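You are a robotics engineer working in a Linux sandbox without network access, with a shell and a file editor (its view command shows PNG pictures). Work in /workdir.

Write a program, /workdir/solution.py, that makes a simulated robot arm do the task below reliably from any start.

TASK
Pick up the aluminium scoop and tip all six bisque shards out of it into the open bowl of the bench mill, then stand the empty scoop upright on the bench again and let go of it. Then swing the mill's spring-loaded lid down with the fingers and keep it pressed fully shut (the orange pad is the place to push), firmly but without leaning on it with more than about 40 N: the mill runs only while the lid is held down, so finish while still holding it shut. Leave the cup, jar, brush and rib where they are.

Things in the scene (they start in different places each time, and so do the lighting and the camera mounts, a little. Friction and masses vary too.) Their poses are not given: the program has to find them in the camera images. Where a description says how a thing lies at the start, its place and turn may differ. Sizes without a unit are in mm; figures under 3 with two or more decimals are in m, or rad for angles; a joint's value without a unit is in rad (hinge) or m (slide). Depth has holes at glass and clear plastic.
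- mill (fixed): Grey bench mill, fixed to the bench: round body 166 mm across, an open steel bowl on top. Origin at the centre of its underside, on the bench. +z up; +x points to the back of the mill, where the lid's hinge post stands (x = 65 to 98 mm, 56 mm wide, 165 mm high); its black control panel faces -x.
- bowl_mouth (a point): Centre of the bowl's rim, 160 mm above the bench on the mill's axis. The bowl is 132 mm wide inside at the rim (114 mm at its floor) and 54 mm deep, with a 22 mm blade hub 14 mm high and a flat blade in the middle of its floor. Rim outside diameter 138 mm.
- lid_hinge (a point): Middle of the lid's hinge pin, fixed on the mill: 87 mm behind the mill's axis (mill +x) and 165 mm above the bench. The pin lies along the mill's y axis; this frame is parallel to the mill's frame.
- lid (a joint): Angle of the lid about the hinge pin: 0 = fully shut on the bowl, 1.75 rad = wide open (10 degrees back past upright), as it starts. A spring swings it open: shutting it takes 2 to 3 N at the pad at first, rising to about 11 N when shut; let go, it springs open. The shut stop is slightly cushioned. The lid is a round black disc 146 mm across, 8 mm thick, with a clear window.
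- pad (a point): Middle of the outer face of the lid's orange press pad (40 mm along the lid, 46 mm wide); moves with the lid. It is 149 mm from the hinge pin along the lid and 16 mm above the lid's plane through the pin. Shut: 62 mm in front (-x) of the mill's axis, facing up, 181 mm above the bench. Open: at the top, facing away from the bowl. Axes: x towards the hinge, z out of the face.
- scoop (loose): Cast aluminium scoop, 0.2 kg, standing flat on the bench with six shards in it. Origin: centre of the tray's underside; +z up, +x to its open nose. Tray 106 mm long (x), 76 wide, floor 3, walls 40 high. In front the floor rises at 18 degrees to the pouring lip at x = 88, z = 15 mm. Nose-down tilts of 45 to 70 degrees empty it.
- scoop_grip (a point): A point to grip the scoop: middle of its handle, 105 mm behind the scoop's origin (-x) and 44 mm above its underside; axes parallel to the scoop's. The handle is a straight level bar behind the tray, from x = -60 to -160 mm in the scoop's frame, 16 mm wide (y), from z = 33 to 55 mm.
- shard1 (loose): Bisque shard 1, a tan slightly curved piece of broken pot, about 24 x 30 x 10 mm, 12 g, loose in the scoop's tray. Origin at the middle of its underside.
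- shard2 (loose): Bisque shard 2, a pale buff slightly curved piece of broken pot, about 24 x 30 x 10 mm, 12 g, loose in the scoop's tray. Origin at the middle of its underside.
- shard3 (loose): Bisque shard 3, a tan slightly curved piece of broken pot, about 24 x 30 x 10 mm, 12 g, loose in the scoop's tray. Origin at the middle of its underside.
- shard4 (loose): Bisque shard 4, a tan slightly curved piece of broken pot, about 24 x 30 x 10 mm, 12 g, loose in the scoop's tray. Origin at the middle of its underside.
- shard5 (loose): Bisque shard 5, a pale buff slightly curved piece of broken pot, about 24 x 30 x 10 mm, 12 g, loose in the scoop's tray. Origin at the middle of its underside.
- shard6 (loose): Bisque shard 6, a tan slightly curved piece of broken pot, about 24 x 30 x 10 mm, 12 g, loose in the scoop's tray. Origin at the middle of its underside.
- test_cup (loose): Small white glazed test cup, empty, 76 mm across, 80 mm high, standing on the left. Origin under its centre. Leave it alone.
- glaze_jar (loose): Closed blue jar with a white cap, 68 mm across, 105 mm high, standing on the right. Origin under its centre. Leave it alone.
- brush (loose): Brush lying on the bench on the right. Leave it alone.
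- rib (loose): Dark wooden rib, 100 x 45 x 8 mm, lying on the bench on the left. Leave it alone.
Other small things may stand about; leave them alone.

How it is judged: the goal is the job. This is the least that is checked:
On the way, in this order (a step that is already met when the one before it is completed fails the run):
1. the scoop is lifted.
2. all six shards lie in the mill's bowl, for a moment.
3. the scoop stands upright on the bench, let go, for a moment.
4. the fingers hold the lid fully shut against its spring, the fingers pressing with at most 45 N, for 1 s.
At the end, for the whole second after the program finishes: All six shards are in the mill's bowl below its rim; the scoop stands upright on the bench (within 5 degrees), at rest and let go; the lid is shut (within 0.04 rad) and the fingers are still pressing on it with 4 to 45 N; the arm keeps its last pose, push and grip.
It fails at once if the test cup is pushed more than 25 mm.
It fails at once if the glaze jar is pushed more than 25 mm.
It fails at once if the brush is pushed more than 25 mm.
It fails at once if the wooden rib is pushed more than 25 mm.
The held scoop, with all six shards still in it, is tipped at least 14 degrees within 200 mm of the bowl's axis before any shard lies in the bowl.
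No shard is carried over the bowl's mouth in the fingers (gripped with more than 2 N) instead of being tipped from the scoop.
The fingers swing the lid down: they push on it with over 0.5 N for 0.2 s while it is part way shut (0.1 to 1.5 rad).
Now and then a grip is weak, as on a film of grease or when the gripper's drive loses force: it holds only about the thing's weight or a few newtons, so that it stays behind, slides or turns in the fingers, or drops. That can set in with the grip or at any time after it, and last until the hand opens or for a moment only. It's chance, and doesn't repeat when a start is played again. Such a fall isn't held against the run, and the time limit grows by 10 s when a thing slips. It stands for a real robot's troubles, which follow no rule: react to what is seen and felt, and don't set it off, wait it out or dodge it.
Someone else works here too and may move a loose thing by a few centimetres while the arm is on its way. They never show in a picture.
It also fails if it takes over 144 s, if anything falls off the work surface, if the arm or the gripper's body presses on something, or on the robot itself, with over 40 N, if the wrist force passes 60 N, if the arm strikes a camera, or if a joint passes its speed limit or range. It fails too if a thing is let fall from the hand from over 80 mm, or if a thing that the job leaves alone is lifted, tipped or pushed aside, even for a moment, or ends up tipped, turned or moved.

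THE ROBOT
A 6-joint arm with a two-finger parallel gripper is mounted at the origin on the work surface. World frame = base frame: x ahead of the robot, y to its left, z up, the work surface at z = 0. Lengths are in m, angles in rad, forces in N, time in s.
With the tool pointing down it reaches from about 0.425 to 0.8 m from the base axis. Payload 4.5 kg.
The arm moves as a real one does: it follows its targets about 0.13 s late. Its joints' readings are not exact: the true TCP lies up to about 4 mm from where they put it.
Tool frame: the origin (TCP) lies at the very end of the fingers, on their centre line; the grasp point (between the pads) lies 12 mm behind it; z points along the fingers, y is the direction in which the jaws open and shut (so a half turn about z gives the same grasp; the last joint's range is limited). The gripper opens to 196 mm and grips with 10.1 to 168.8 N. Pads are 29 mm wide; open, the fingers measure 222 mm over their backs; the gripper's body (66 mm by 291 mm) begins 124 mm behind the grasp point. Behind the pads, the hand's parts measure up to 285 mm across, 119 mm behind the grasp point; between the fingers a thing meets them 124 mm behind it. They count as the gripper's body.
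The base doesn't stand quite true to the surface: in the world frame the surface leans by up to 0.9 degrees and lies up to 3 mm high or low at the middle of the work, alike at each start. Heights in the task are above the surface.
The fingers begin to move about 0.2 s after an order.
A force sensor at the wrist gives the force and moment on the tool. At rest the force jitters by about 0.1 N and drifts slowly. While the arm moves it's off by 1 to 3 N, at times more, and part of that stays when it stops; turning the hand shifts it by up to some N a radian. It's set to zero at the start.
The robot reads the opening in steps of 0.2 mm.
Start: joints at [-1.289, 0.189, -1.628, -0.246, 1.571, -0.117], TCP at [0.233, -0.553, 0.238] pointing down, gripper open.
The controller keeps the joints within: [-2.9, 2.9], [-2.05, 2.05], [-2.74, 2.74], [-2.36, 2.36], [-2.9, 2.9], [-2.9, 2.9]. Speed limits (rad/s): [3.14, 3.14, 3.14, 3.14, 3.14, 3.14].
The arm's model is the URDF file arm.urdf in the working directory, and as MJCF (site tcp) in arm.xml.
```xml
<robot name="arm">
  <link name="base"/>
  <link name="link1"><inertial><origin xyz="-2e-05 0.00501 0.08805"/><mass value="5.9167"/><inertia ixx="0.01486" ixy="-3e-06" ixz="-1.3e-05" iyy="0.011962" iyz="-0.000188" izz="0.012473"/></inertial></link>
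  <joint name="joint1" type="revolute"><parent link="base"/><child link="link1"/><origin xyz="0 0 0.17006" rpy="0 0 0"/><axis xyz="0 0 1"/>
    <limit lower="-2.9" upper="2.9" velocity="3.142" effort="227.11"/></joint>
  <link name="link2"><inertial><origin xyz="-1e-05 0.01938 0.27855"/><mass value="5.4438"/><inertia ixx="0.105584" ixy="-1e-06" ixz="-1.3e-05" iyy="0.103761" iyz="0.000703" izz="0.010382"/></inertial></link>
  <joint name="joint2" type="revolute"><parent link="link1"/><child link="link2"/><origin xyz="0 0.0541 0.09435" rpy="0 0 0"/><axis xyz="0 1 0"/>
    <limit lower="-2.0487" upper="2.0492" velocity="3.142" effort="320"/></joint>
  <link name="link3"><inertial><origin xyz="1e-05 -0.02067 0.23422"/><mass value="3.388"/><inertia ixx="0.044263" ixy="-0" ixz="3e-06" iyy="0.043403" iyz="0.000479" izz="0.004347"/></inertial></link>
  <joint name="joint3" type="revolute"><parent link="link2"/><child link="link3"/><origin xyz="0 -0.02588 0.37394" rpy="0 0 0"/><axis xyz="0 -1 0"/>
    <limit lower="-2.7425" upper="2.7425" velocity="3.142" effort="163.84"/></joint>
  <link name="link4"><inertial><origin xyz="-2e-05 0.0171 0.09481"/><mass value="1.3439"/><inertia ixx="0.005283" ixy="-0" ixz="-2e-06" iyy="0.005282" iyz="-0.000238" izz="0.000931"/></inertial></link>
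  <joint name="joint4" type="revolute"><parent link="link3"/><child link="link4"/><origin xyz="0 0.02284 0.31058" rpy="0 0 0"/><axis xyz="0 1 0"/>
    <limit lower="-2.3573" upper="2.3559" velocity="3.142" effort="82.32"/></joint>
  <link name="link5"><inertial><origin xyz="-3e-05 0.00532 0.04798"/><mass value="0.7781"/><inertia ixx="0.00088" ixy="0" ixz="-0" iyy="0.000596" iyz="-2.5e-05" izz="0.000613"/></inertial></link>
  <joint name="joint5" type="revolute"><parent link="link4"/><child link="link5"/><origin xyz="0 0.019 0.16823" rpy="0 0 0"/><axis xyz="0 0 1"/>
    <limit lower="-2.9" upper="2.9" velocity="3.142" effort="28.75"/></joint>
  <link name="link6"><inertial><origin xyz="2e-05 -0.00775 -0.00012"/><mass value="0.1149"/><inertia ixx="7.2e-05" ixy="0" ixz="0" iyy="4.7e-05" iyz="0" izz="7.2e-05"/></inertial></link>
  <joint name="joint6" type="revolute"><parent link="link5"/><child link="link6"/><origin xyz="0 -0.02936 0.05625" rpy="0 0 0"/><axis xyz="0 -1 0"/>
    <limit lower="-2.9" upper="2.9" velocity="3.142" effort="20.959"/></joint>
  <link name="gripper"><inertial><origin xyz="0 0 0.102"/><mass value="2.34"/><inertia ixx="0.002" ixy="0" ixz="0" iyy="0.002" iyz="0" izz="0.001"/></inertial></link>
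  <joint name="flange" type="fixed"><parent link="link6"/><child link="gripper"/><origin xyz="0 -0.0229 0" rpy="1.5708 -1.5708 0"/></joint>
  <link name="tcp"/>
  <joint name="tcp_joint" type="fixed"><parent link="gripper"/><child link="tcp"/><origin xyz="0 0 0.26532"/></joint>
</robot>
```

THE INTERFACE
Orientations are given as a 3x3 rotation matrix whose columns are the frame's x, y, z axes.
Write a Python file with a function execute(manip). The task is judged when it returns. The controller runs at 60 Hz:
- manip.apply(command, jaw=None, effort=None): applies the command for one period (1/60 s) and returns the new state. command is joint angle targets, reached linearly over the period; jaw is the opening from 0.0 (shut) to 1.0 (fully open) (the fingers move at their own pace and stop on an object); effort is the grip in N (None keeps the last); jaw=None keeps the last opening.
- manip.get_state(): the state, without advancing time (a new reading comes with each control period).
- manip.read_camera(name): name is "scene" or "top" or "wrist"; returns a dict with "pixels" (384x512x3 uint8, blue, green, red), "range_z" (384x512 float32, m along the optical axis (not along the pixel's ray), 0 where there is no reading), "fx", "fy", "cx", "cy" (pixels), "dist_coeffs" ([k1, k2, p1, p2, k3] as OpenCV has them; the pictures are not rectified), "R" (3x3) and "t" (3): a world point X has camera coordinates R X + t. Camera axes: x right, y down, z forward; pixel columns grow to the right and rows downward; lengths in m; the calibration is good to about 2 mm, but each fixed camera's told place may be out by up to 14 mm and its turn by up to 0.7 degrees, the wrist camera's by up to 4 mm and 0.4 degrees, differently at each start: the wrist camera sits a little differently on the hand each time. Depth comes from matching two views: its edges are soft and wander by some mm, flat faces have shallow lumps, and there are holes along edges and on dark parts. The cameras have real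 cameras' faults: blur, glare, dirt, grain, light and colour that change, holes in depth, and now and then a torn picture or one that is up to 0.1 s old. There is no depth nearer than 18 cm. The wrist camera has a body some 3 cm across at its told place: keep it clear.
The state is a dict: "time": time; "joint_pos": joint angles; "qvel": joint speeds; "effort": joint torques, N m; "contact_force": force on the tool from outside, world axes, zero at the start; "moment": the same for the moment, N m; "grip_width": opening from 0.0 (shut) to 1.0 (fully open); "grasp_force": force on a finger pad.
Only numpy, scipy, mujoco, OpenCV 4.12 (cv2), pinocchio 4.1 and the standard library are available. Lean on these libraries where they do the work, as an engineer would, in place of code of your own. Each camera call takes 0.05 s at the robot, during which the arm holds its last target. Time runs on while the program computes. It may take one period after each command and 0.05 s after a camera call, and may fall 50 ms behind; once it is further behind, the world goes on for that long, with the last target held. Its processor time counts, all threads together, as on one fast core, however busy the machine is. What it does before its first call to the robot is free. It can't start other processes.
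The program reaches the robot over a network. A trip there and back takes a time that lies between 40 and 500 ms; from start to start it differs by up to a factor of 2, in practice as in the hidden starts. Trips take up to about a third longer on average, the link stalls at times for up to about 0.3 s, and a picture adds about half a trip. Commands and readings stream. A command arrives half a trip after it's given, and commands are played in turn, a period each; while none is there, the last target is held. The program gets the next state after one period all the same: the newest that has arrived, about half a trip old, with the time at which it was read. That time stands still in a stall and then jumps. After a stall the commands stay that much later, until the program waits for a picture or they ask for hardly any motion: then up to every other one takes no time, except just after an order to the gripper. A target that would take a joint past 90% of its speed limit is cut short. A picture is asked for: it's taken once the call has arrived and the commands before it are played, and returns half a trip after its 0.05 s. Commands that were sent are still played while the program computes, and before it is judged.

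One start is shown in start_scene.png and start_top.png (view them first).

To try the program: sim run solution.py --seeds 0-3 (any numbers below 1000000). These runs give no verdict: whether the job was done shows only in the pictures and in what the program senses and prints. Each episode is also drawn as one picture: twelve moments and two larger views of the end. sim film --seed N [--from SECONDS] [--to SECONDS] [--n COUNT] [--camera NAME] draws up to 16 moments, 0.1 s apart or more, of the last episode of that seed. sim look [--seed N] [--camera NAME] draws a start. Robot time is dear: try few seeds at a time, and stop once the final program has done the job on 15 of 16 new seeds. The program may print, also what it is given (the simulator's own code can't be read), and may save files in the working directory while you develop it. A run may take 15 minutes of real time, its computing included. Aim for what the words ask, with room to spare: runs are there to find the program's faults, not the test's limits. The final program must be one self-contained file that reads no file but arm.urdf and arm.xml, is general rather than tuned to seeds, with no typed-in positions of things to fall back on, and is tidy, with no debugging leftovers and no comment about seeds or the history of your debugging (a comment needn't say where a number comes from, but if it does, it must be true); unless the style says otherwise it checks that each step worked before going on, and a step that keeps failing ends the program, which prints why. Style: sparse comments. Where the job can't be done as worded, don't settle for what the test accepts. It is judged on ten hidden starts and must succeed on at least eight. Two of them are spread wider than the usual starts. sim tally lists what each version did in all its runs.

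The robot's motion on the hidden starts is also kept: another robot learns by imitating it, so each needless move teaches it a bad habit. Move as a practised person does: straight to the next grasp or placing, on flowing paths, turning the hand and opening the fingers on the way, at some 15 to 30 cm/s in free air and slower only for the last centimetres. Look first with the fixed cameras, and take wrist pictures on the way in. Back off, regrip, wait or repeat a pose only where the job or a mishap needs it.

View /workdir/start_scene.png

View /workdir/start_top.png

```bash
cd /workdir; ls -la; cat arm.xml; sim --help; nproc; python3 -V; python3 -c "import matplotlib; print(matplotlib.__version__)"
```

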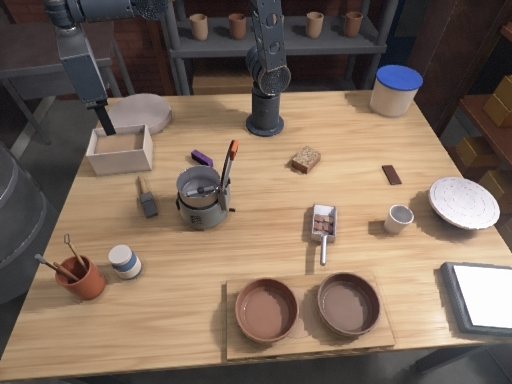

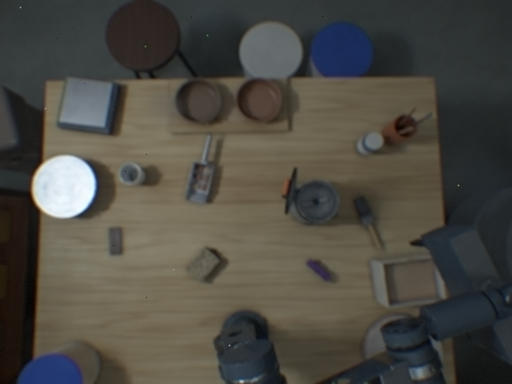

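```text
total 484
drwxr-xr-x  3 agent agent   4096 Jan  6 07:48 .
drwxr-xr-x 23 root  root    4096 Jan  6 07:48 ..
-rw-r--r--  1 agent agent   3059 Jan  1  1970 arm.urdf
-rw-r--r--  1 agent agent   2099 Jan  1  1970 arm.xml
drwxr-xr-x  2 agent agent   4096 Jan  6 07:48 pics
-rw-r--r--  1 agent agent 266359 Jan  1  1970 start_scene.png
-rw-r--r--  1 agent agent 202731 Jan  1  1970 start_top.png
<mujoco model="arm">
  <compiler angle="radian" eulerseq="XYZ"/>
  <worldbody>
    <body name="link1" pos="0 0 0.17006" euler="0 0 0">
      <joint name="joint1" axis="0 0 1" range="-2.9 2.9" armature="1.38"/>
      <inertial pos="-2e-05 0.00501 0.08805" mass="5.9167" fullinertia="0.01486 0.011962 0.012473 -3e-06 -1.3e-05 -0.000188"/>
      <body name="link2" pos="0 0.0541 0.09435" euler="0 0 0">
        <joint name="joint2" axis="0 1 0" range="-2.0487 2.0492" armature="2.33"/>
        <inertial pos="-1e-05 0.01938 0.27855" mass="5.4438" fullinertia="0.105584 0.103761 0.010382 -1e-06 -1.3e-05 0.000703"/>
        <body name="link3" pos="0 -0.02588 0.37394" euler="0 0 0">
          <joint name="joint3" axis="0 -1 0" range="-2.7425 2.7425" armature="0.855"/>
          <inertial pos="1e-05 -0.02067 0.23422" mass="3.388" fullinertia="0.044263 0.043403 0.004347 -0 3e-06 0.000479"/>
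          <body name="link4" pos="0 0.02284 0.31058" euler="0 0 0">
            <joint name="joint4" axis="0 1 0" range="-2.3573 2.3559" armature="0.515"/>
            <inertial pos="-2e-05 0.0171 0.09481" mass="1.3439" fullinertia="0.005283 0.005282 0.000931 -0 -2e-06 -0.000238"/>
            <body name="link5" pos="0 0.019 0.16823" euler="0 0 0">
              <joint name="joint5" axis="0 0 1" range="-2.9 2.9" armature="0.165"/>
              <inertial pos="-3e-05 0.00532 0.04798" mass="0.7781" fullinertia="0.00088 0.000596 0.000613 0 -0 -2.5e-05"/>
              <body name="link6" pos="0 -0.02936 0.05625" euler="0 0 0">
                <joint name="joint6" axis="0 -1 0" range="-2.9 2.9" armature="0.117"/>
                <inertial pos="2e-05 -0.00775 -0.00012" mass="0.1149" fullinertia="7.2e-05 4.7e-05 7.2e-05 0 0 0"/>
                <body name="gripper" pos="0 -0.0229 0" euler="1.5708 -1.5708 0">
                  <inertial pos="0 0 0.102" mass="2.34" diaginertia="0.002 0.002 0.001"/>
                  <site name="tcp" pos="0 0 0.26532"/>
                </body>
              </body>
            </body>
          </body>
        </body>
      </body>
    </body>
  </worldbody>
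</mujoco>usage: sim [-h] {run,look,film,tally} ...

positional arguments:
  {run,look,film,tally}

options:
  -h, --help            show this help message and exit
4
Python 3.13.15
Traceback (most recent call last):
  File "<string>", line 1, in <module>
    import matplotlib; print(matplotlib.__version__)
    ^^^^^^^^^^^^^^^^^
ModuleNotFoundError: No module named 'matplotlib'
```

```bash
cd /workdir; sim run --help; sim look --help; sim film --help; sim tally; ls pics; for s in 0 1 2 3 4 5; do sim look --seed $s; done
```

```text
usage: sim run [-h] [--seeds SEEDS] [--film] program

positional arguments:
  program

options:
  -h, --help     show this help message and exit
  --seeds SEEDS
  --film
usage: sim look [-h] [--seed SEED] [--camera CAMERA]

options:
  -h, --help       show this help message and exit
  --seed SEED
  --camera CAMERA
usage: sim film [-h] [--seed SEED] [--from START] [--to STOP] [--n N]
                [--camera CAMERA]

options:
  -h, --help       show this help message and exit
  --seed SEED
  --from START
  --to STOP
  --n N
  --camera CAMERA
no runs yet
picture: /workdir/pics/look_1.png
picture: /workdir/pics/look_2.png
picture: /workdir/pics/look_3.png
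picture: /workdir/pics/look_4.png
picture: /workdir/pics/look_5.png
picture: /workdir/pics/look_6.png
```

```bash
cd /workdir; for s in 6 7 8 9 10 11; do sim look --seed $s; done; python3 -c "
import cv2,numpy as np
I=[cv2.imread(f'pics/look_{i}.png') for i in range(1,13)]
print(I[0].shape)
cv2.imwrite('m.png',np.vstack([np.hstack(I[i:i+3]) for i in (0,3,6,9)]))"
```

View /workdir/m.png

```text
picture: /workdir/pics/look_7.png
picture: /workdir/pics/look_8.png
picture: /workdir/pics/look_9.png
picture: /workdir/pics/look_10.png
picture: /workdir/pics/look_11.png
picture: /workdir/pics/look_12.png
(384, 512, 3)
```

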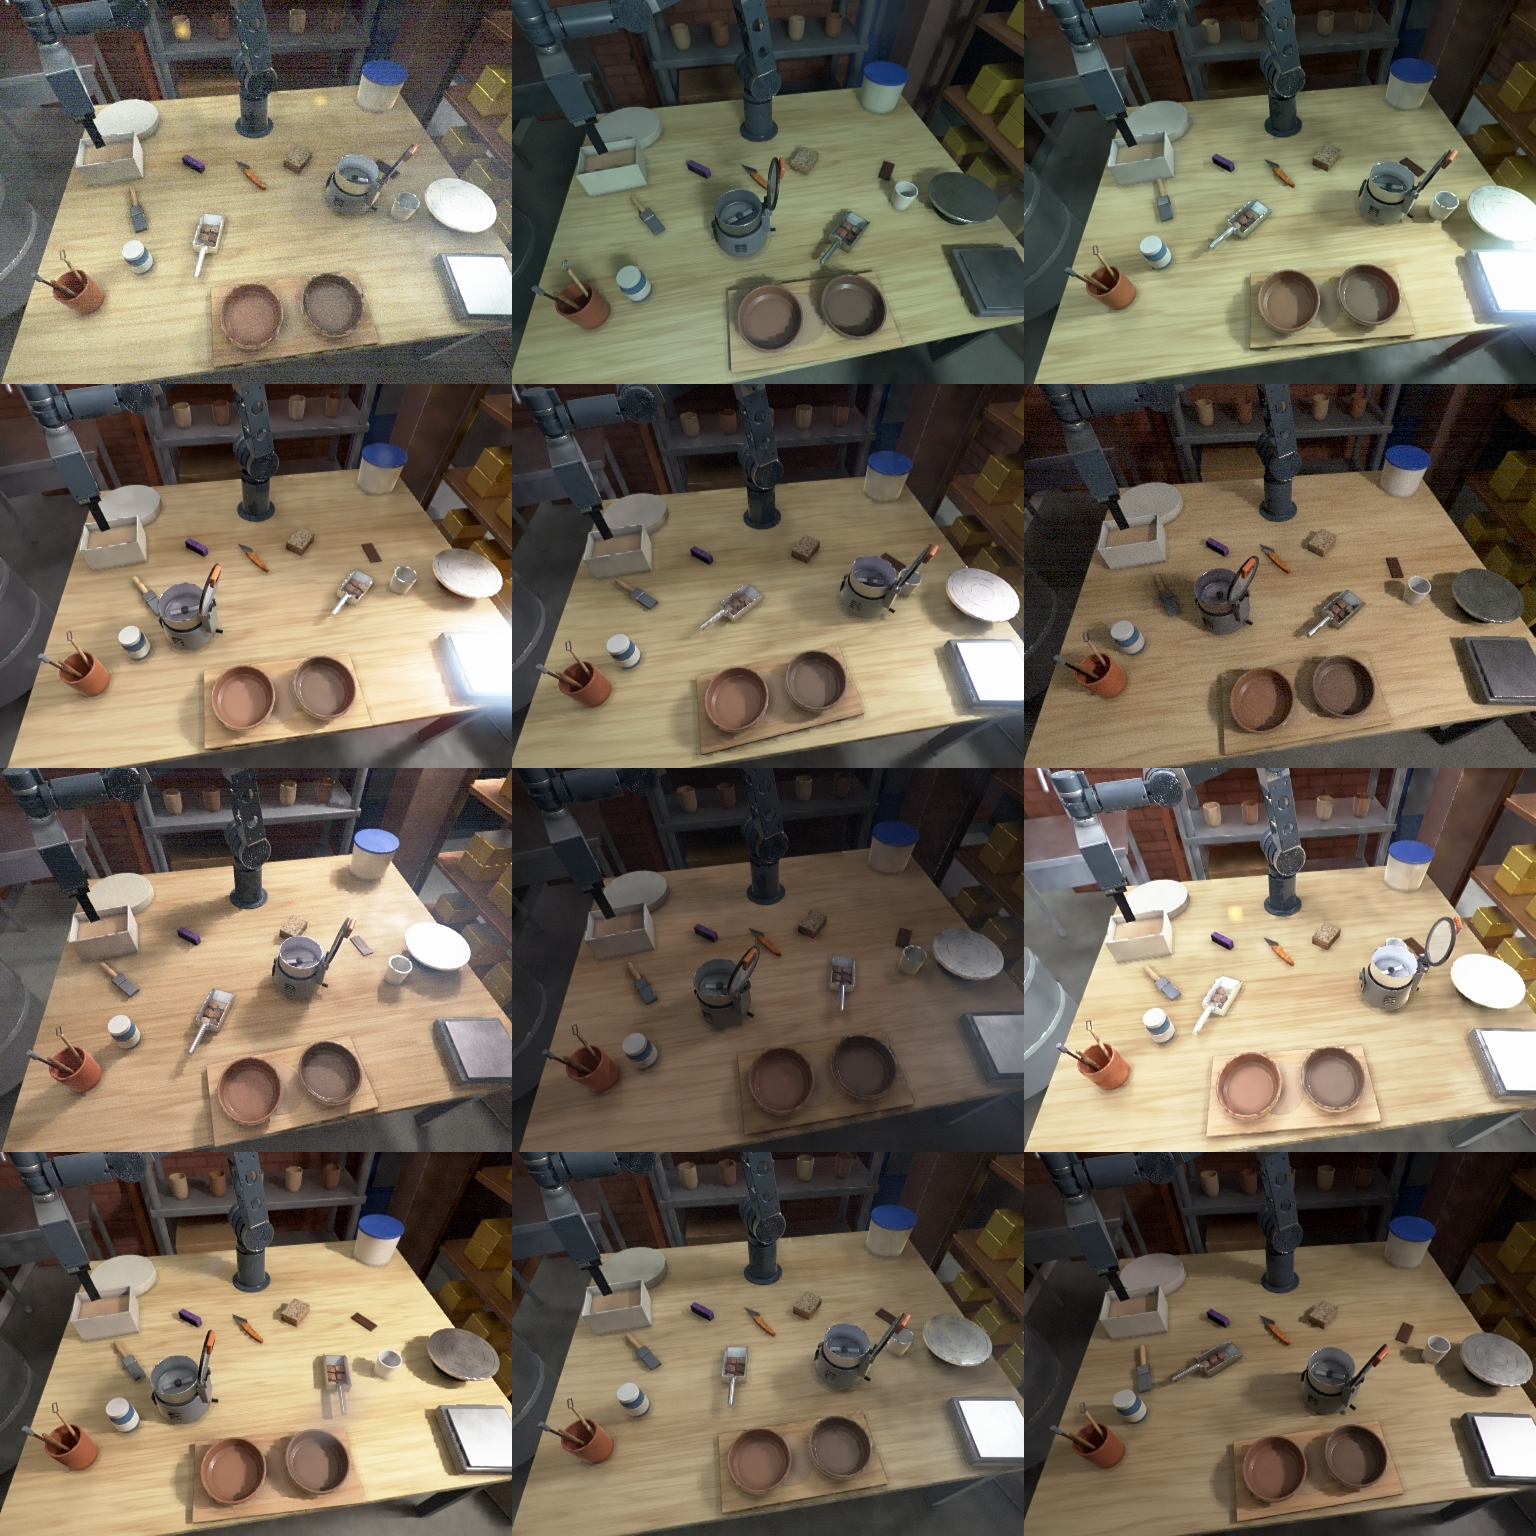

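```bash
cd /workdir; mkdir -p d; cat > cap.py <<'E'
import pickle,time,os,glob
def execute(m):
    s=m.get_state(); print(s)
    out={'s':s}
    for n in ('scene','top','wrist'):
        out[n]=m.read_camera(n); print(n,m.get_state()['time'])
    k=len(glob.glob('d/cap*.pkl'))
    pickle.dump(out,open(f'd/cap_{time.time_ns()}.pkl','wb'))
E
time sim run cap.py --seeds 0-7; ls d
```

```text
seed 0: ran (3.68 s)
  peaks (forces smoothed over 0.04 s; joint_speed as a share of its limit): {'wrist_N': 0.05, 'joint_speed': 0.0}
  printed:
    {'time': 0.0, 'joint_pos': array([-1.28901681,  0.18887603, -1.62798427, -0.24560927,  1.57079744,
           -0.11704274]), 'qvel': array([ 5.42710927e-04, -9.63480309e-04,  1.75344234e-04,  9.25043247e-05,
           -4.34947244e-04, -2.12440537e-04]), 'effort': array([ 2.85527972e-02, -4.26293402e+01,  3.14161503e+01, -8.24590166e+00,
            1.61565820e-02,  2.93492355e-03]), 'contact_force': array([0., 0., 0.]), 'moment': array([-6.64674756e-05, -9.35218616e-04,  5.65723467e-04]), 'grasp_force': 0.0, 'grip_width': 0.9998422391857507}
    scene 0.5583
    top 1.3583
    wrist 2.1333
seed 1: ran (3.1 s)
  peaks (forces smoothed over 0.04 s; joint_speed as a share of its limit): {'wrist_N': 0.05, 'joint_speed': 0.0}
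  printed:
    {'time': 0.0, 'joint_pos': array([-1.28899686,  0.1888943 , -1.62801209, -0.24562912,  1.57080307,
           -0.11698999]), 'qvel': array([ 6.99316670e-05, -6.30203904e-04,  2.76179899e-04,  3.48590812e-04,
            8.80649861e-04,  3.84098316e-04]), 'effort': array([ 3.01504108e-02, -4.26390010e+01,  3.14197966e+01, -8.24480757e+00,
            2.42976656e-02,  6.84864006e-03]), 'contact_force': array([0., 0., 0.]), 'moment': array([0.01083972, 0.00722606, 0.00408452]), 'grasp_force': 0.0, 'grip_width': 0.9998422391857507}
    scene 0.4333
    top 1.0083
    wrist 1.6167
seed 2: ran (2.77 s)
  peaks (forces smoothed over 0.04 s; joint_speed as a share of its limit): {'wrist_N': 0.05, 'joint_speed': 0.0}
  printed:
    {'time': 0.0, 'joint_pos': array([-1.28897002,  0.18889499, -1.62799926, -0.24561113,  1.57078137,
           -0.11697398]), 'qvel': array([-1.53253516e-05, -1.05705781e-03,  1.29475807e-03,  6.23717342e-04,
            5.49376611e-04, -7.15152231e-04]), 'effort': array([ 2.85792633e-02, -4.26454951e+01,  3.14158624e+01, -8.24604853e+00,
            1.68250742e-02, -5.31885564e-03]), 'contact_force': array([0., 0., 0.]), 'moment': array([-0.0001664 ,  0.00157477,  0.00118753]), 'grasp_force': 0.0, 'grip_width': 0.9998422391857507}
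    scene 0.325
    top 0.8167
    wrist 1.325
seed 3: ran (3.63 s)
  peaks (forces smoothed over 0.04 s; joint_speed as a share of its limit): {'wrist_N': 0.05, 'joint_speed': 0.0}
  printed:
    {'time': 0.0, 'joint_pos': array([-1.28898936,  0.1888914 , -1.62801918, -0.2456134 ,  1.57082992,
           -0.11700049]), 'qvel': array([-1.27916669e-04, -4.09129358e-04,  9.34816707e-04,  7.59810425e-04,
            5.47833101e-08, -5.54600704e-04]), 'effort': array([ 2.24131247e-02, -4.26564057e+01,  3.14142027e+01, -8.23778320e+00,
            2.03015980e-02, -1.06848471e-03]), 'contact_force': array([0., 0., 0.]), 'moment': array([-0.00853351,  0.00133658,  0.00650531]), 'grasp_force': 0.0, 'grip_width': 0.9998422391857507}
    scene 0.5417
    top 1.3083
    wrist 2.0917
seed 4: ran (3.02 s)
  peaks (forces smoothed over 0.04 s; joint_speed as a share of its limit): {'wrist_N': 0.05, 'joint_speed': 0.0}
  printed:
    {'time': 0.0, 'joint_pos': array([-1.28899216,  0.18889514, -1.62800489, -0.2455974 ,  1.57080723,
           -0.11700185]), 'qvel': array([ 1.26111070e-04, -5.88828201e-04,  6.65534016e-04,  7.18728350e-05,
           -1.80435623e-04, -4.98123834e-05]), 'effort': array([ 2.72944427e-02, -4.26512112e+01,  3.14141697e+01, -8.24312696e+00,
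            1.02364548e-02, -4.04350147e-03]), 'contact_force': array([0., 0., 0.]), 'moment': array([ 0.00151378, -0.00283127,  0.01324894]), 'grasp_force': 0.0, 'grip_width': 0.9998422391857507}
    scene 0.4083
    top 0.975
    wrist 1.55
seed 5: ran (2.87 s)
  peaks (forces smoothed over 0.04 s; joint_speed as a share of its limit): {'wrist_N': 0.05, 'joint_speed': 0.0}
  printed:
    {'time': 0.0, 'joint_pos': array([-1.28898786,  0.188874  , -1.62801008, -0.24564381,  1.57081102,
           -0.11702692]), 'qvel': array([ 3.86607497e-04, -2.91845870e-05,  5.26685458e-04, -2.33161088e-04,
            3.45825182e-04, -2.23189977e-04]), 'effort': array([ 2.80231693e-02, -4.26647139e+01,  3.14067905e+01, -8.23973133e+00,
            8.25912414e-03,  3.41793215e-03]), 'contact_force': array([0., 0., 0.]), 'moment': array([-0.01275066, -0.00448455, -0.00108781]), 'grasp_force': 0.0, 'grip_width': 0.9998422391857507}
    scene 0.3583
    top 0.8833
    wrist 1.4167
seed 6: ran (3.68 s)
  peaks (forces smoothed over 0.04 s; joint_speed as a share of its limit): {'wrist_N': 0.05, 'joint_speed': 0.0}
  printed:
    {'time': 0.0, 'joint_pos': array([-1.2890186 ,  0.18887072, -1.6280108 , -0.24562195,  1.57077475,
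           -0.11697743]), 'qvel': array([-1.68761562e-04, -1.61276172e-04,  9.10363680e-04,  1.78910464e-05,
           -8.39123072e-05,  1.19271797e-06]), 'effort': array([ 2.50035500e-02, -4.26519888e+01,  3.14153750e+01, -8.23622292e+00,
            2.38757991e-02,  3.28235777e-03]), 'contact_force': array([0., 0., 0.]), 'moment': array([ 0.00157709, -0.00853295,  0.00588378]), 'grasp_force': 0.0, 'grip_width': 0.9998422391857507}
    scene 0.5417
    top 1.325
    wrist 2.1333
seed 7: ran (3.06 s)
  peaks (forces smoothed over 0.04 s; joint_speed as a share of its limit): {'wrist_N': 0.05, 'joint_speed': 0.0}
  printed:
    {'time': 0.0, 'joint_pos': array([-1.28901129,  0.18889582, -1.62801505, -0.24565147,  1.57080739,
           -0.11702046]), 'qvel': array([-7.17949332e-05, -7.24896892e-04,  8.96120289e-04,  4.38615612e-04,
            7.02014405e-04, -6.07632662e-04]), 'effort': array([ 2.71031441e-02, -4.26436826e+01,  3.14094036e+01, -8.22919696e+00,
            1.11799978e-02, -1.02575235e-02]), 'contact_force': array([0., 0., 0.]), 'moment': array([ 0.01005543, -0.0035049 , -0.00928422]), 'grasp_force': 0.0, 'grip_width': 0.9998422391857507}
    scene 0.4
    top 0.9917
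    wrist 1.5833
8 run
cap_1799221799009809271.pkl
cap_1799221799215578694.pkl
cap_1799221799477840401.pkl
cap_1799221800082743759.pkl
cap_1799221804959585527.pkl
cap_1799221805472434055.pkl
cap_1799221806987272205.pkl
cap_1799221807747990654.pkl

real	0m15.494s
user	0m0.022s
sys	0m0.014s
```

```bash
cd /workdir; cat > u.py <<'E'
import pickle,glob,cv2,numpy as np,mujoco
np.set_printoptions(precision=4,suppress=True,linewidth=150)
M=mujoco.MjModel.from_xml_path('arm.xml');D=mujoco.MjData(M)
def fk(q):
    D.qpos[:]=q;mujoco.mj_kinematics(M,D);return D.site_xpos[0].copy(),D.site_xmat[0].reshape(3,3).copy()
def cloud(c):
    K=np.array([[c['fx'],0,c['cx']],[0,c['fy'],c['cy']],[0,0,1]])
    u,v=np.meshgrid(np.arange(512.),np.arange(384.))
    r=cv2.undistortPoints(np.stack([u,v],-1).reshape(-1,1,2),K,np.array(c['dist_coeffs'])).reshape(-1,2)
    z=c['range_z'].ravel();P=np.c_[r,np.ones(len(r))]*z[:,None]
    return ((P-c['t'])@np.array(c['R']))[z>0],c['pixels'].reshape(-1,3)[z>0]
def hmap(P,x0=.2,x1=.95,y0=-.55,y1=.55,res=.002,zmax=.33,col=None,r=1):
    H=int((x1-x0)/res);W=int((y1-y0)/res);im=np.zeros((H,W,3),np.uint8)
    o=np.argsort(P[:,2]);P=P[o];k=P[:,2]<.4
    C=cv2.applyColorMap((np.clip(P[:,2]/zmax,0,1)**.6*255).astype(np.uint8)[:,None],cv2.COLORMAP_TURBO)[:,0] if col is None else col[o]
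    P=P[k];C=C[k]
    i=((x1-P[:,0])/res).astype(int);j=((y1-P[:,1])/res).astype(int)
    k=(i>=0)&(i<H-r)&(j>=0)&(j<W-r)
    for a in range(r+1):
        for b in range(r+1): im[i[k]+a,j[k]+b]=C[k]
    return im
E
python3 -c "
from u import *
L=[pickle.load(open(f,'rb')) for f in sorted(glob.glob('d/cap*'))]
for o in L[:3]:
  p,R=fk(o['s']['joint_pos']);print(p,R)
  for n in ('scene','top','wrist'):
    c=o[n];C=-c['R'].T@c['t'];print(n,c.keys(),c['fx'],c['fy'],c['cx'],c['cy'],c['dist_coeffs'],C,c['R'][2])
  print(R.T@(C-p));print(R.T@c['R'].T)
rows=[]
for o in L[:4]:
  rows.append(np.hstack([hmap(cloud(o[n])[0]) for n in ('scene','top')]+[cv2.resize(o['wrist']['pixels'],(500,374))[:374] if 0 else cv2.resize(o['wrist']['pixels'],(500,hmap(cloud(o['top'])[0]).shape[0]))]))
cv2.imwrite('m.png',np.vstack(rows))
"
```

View /workdir/m.png

```text
[ 0.233  -0.5528  0.2383] [[ 0.3883 -0.9215 -0.0001]
 [-0.9215 -0.3883  0.0005]
 [-0.0005 -0.0001 -1.    ]]
scene dict_keys(['pixels', 'range_z', 'fx', 'fy', 'cx', 'cy', 'dist_coeffs', 'R', 't']) 310.208 309.77600000000007 262.17199999999997 195.292 [0. 0. 0. 0. 0.] [ 1.1091 -0.146   0.8666] [-0.6283  0.1275 -0.7674]
top dict_keys(['pixels', 'range_z', 'fx', 'fy', 'cx', 'cy', 'dist_coeffs', 'R', 't']) 340.576 340.576 255.5 191.5 [-0.05  0.06  0.    0.    0.  ] [ 0.366  -0.0336  1.2814] [ 0.1071  0.011  -0.9942]
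wrist dict_keys(['pixels', 'range_z', 'fx', 'fy', 'cx', 'cy', 'dist_coeffs', 'R', 't']) 344.65066666666667 345.1413333333333 255.5 191.5 [-0.0606  0.06    0.      0.      0.    ] [ 0.2442 -0.6271  0.4832] [-0.0777  0.1855 -0.9796]
[ 0.0727  0.0184 -0.2449]
[[-0.0006 -0.9797 -0.2006]
 [ 1.     -0.0005 -0.0003]
 [ 0.0002 -0.2006  0.9797]]
[ 0.233  -0.5528  0.2383] [[ 0.3883 -0.9215 -0.0001]
 [-0.9215 -0.3883  0.0005]
 [-0.0005 -0.     -1.    ]]
scene dict_keys(['pixels', 'range_z', 'fx', 'fy', 'cx', 'cy', 'dist_coeffs', 'R', 't']) 310.208 309.77600000000007 262.17199999999997 195.292 [0. 0. 0. 0. 0.] [ 1.1197 -0.1144  0.8906] [-0.6224  0.0779 -0.7788]
top dict_keys(['pixels', 'range_z', 'fx', 'fy', 'cx', 'cy', 'dist_coeffs', 'R', 't']) 340.576 340.576 255.5 191.5 [-0.05  0.06  0.    0.    0.  ] [ 0.3845 -0.0205  1.2957] [ 0.1058 -0.0176 -0.9942]
wrist dict_keys(['pixels', 'range_z', 'fx', 'fy', 'cx', 'cy', 'dist_coeffs', 'R', 't']) 344.65066666666667 345.1413333333333 255.5 191.5 [-0.0606  0.06    0.      0.      0.    ] [ 0.2442 -0.6271  0.4832] [-0.0777  0.1855 -0.9796]
[ 0.0727  0.0184 -0.2449]
[[-0.0006 -0.9797 -0.2006]
 [ 1.     -0.0005 -0.0004]
 [ 0.0002 -0.2006  0.9797]]
[ 0.233  -0.5528  0.2383] [[ 0.3883 -0.9215 -0.0001]
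 [-0.9215 -0.3883  0.0005]
 [-0.0005 -0.0001 -1.    ]]
scene dict_keys(['pixels', 'range_z', 'fx', 'fy', 'cx', 'cy', 'dist_coeffs', 'R', 't']) 310.208 309.77600000000007 262.17199999999997 195.292 [0. 0. 0. 0. 0.] [ 1.1215 -0.1281  0.8924] [-0.6192  0.0852 -0.7806]
top dict_keys(['pixels', 'range_z', 'fx', 'fy', 'cx', 'cy', 'dist_coeffs', 'R', 't']) 340.576 340.576 255.5 191.5 [-0.05  0.06  0.    0.    0.  ] [ 0.3966 -0.0368  1.2948] [ 0.0721  0.0107 -0.9973]
wrist dict_keys(['pixels', 'range_z', 'fx', 'fy', 'cx', 'cy', 'dist_coeffs', 'R', 't']) 344.65066666666667 345.1413333333333 255.5 191.5 [-0.0606  0.06    0.      0.      0.    ] [ 0.2442 -0.6271  0.4832] [-0.0777  0.1855 -0.9796]
[ 0.0727  0.0184 -0.2449]
[[-0.0006 -0.9797 -0.2006]
 [ 1.     -0.0005 -0.0003]
 [ 0.0002 -0.2006  0.9797]]
```

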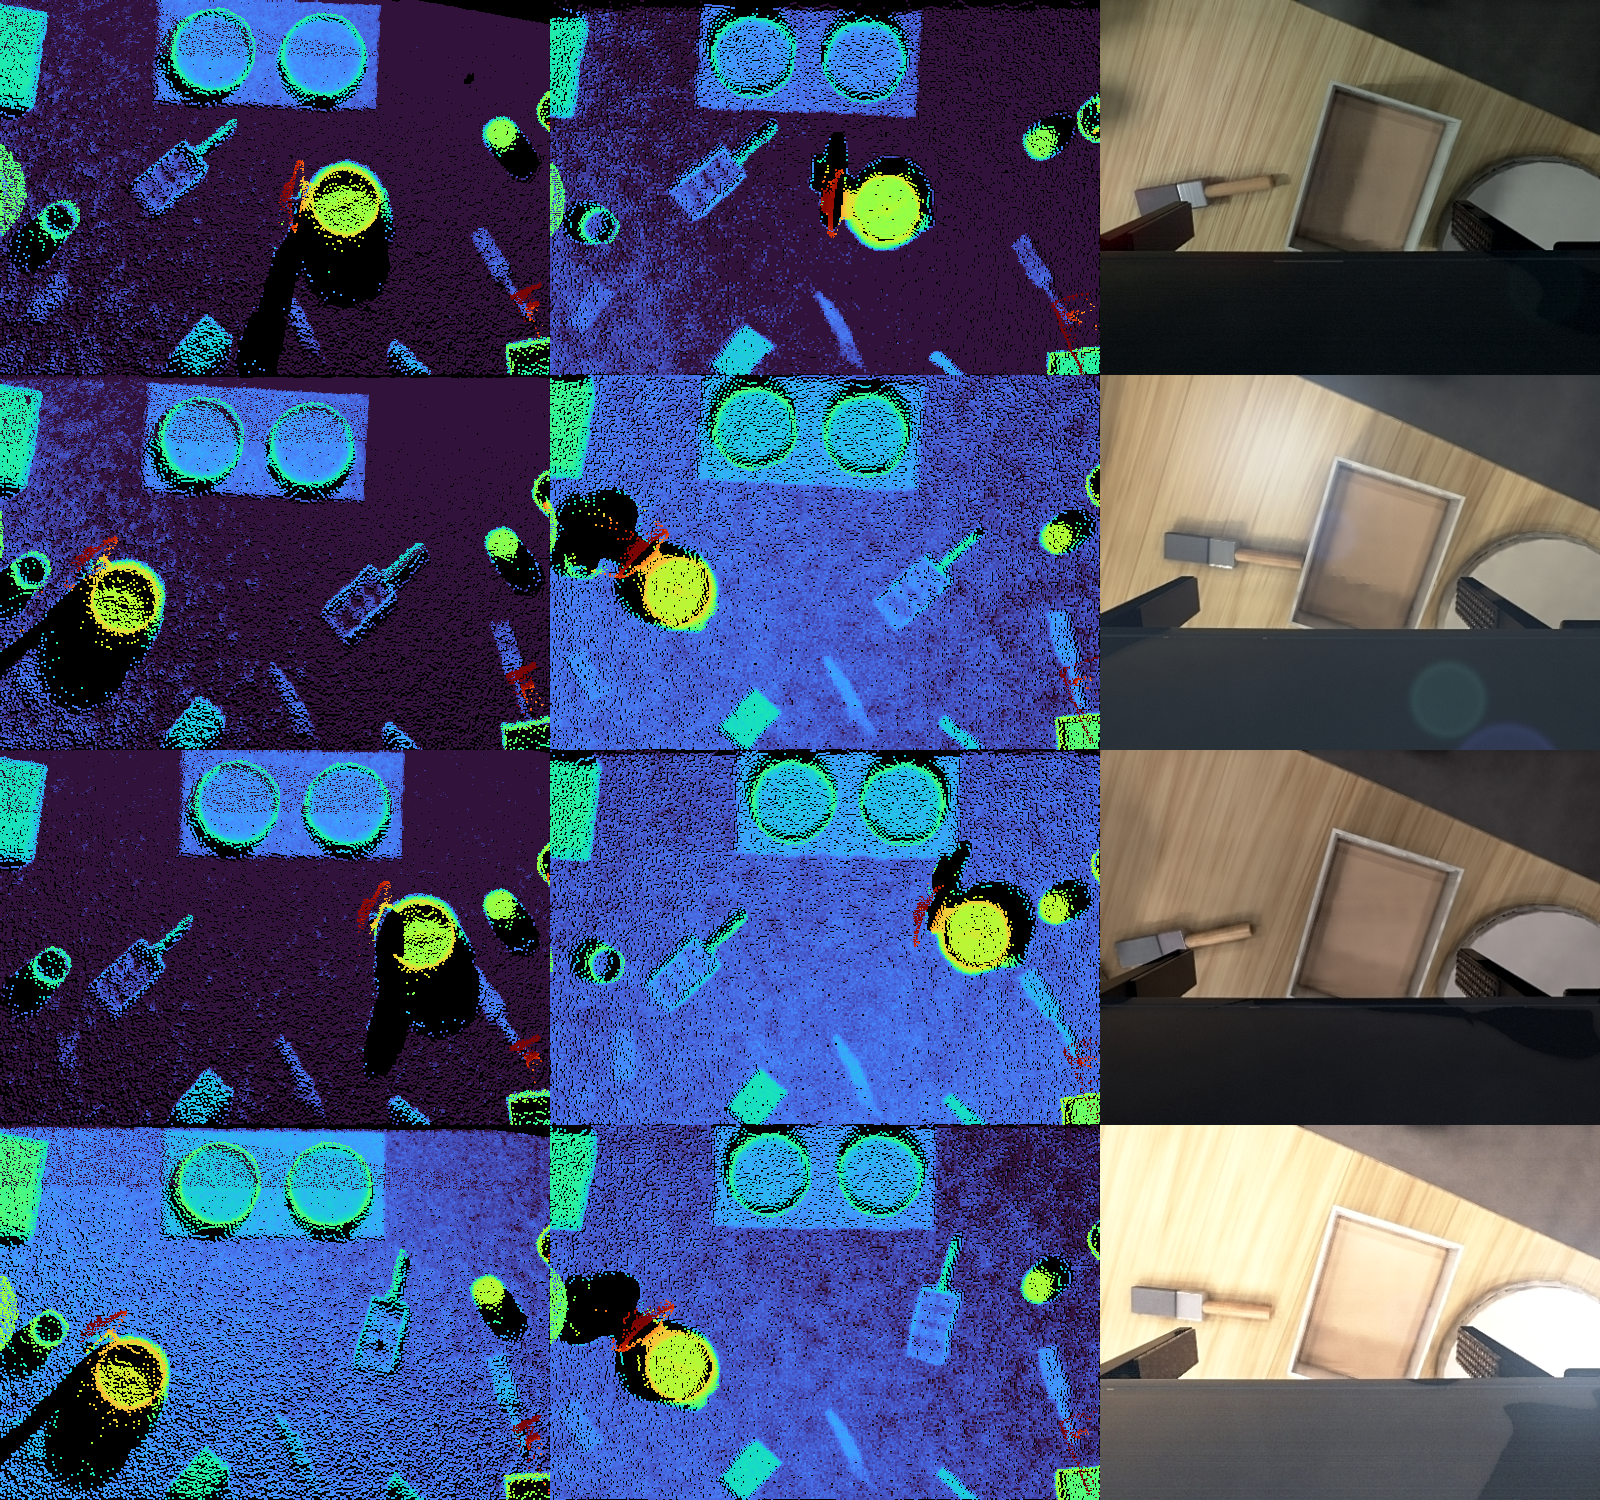

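```bash
cd /workdir; ls pics; sim film --seed 1 --n 2; python3 -c "
from u import *
L=[pickle.load(open(f,'rb')) for f in sorted(glob.glob('d/cap*'))]
def side(P,a,b,lo,res=.001,sz=(600,500)):
    im=np.zeros((sz[0],sz[1],3),np.uint8)
    i=sz[0]-1-((P[:,b]-lo[1])/res).astype(int);j=((P[:,a]-lo[0])/res).astype(int)
    k=(i>=0)&(i<sz[0])&(j>=0)&(j<sz[1]);im[::50]=50;im[:,::50]=50;im[i[k],j[k]]=255;return im
A=[]
for o in L:
  p,R=fk(o['s']['joint_pos'])
  for n in ('scene','top'):
    P=(cloud(o[n])[0]-p)@R;P[:,2]*=-1;A.append(P[(np.abs(P[:,0])<.25)&(np.abs(P[:,1])<.25)&(P[:,2]>-.03)])
A=np.vstack(A)
W=np.vstack([(cloud(o['wrist'])[0]-p)@R for o in L[:1]]);W[:,2]*=-1;W=W[W[:,2]>-.05]
print(len(W))
cv2.imwrite('m.png',np.vstack([np.hstack([side(A,0,2,(-.25,-.05)),side(A,1,2,(-.25,-.05)),side(A,0,1,(-.25,-.3))]),np.hstack([side(W,0,2,(-.25,-.05)),side(W,1,2,(-.25,-.05)),cv2.resize(L[2]['scene']['pixels'][:180,20:170],(500,600),interpolation=cv2.INTER_CUBIC)])]))
"
```

View /workdir/m.png

```text
look_1.png
look_10.png
look_11.png
look_12.png
look_2.png
look_3.png
look_4.png
look_5.png
look_6.png
look_7.png
look_8.png
look_9.png
picture: /workdir/pics/part_0_1.png
4621
```

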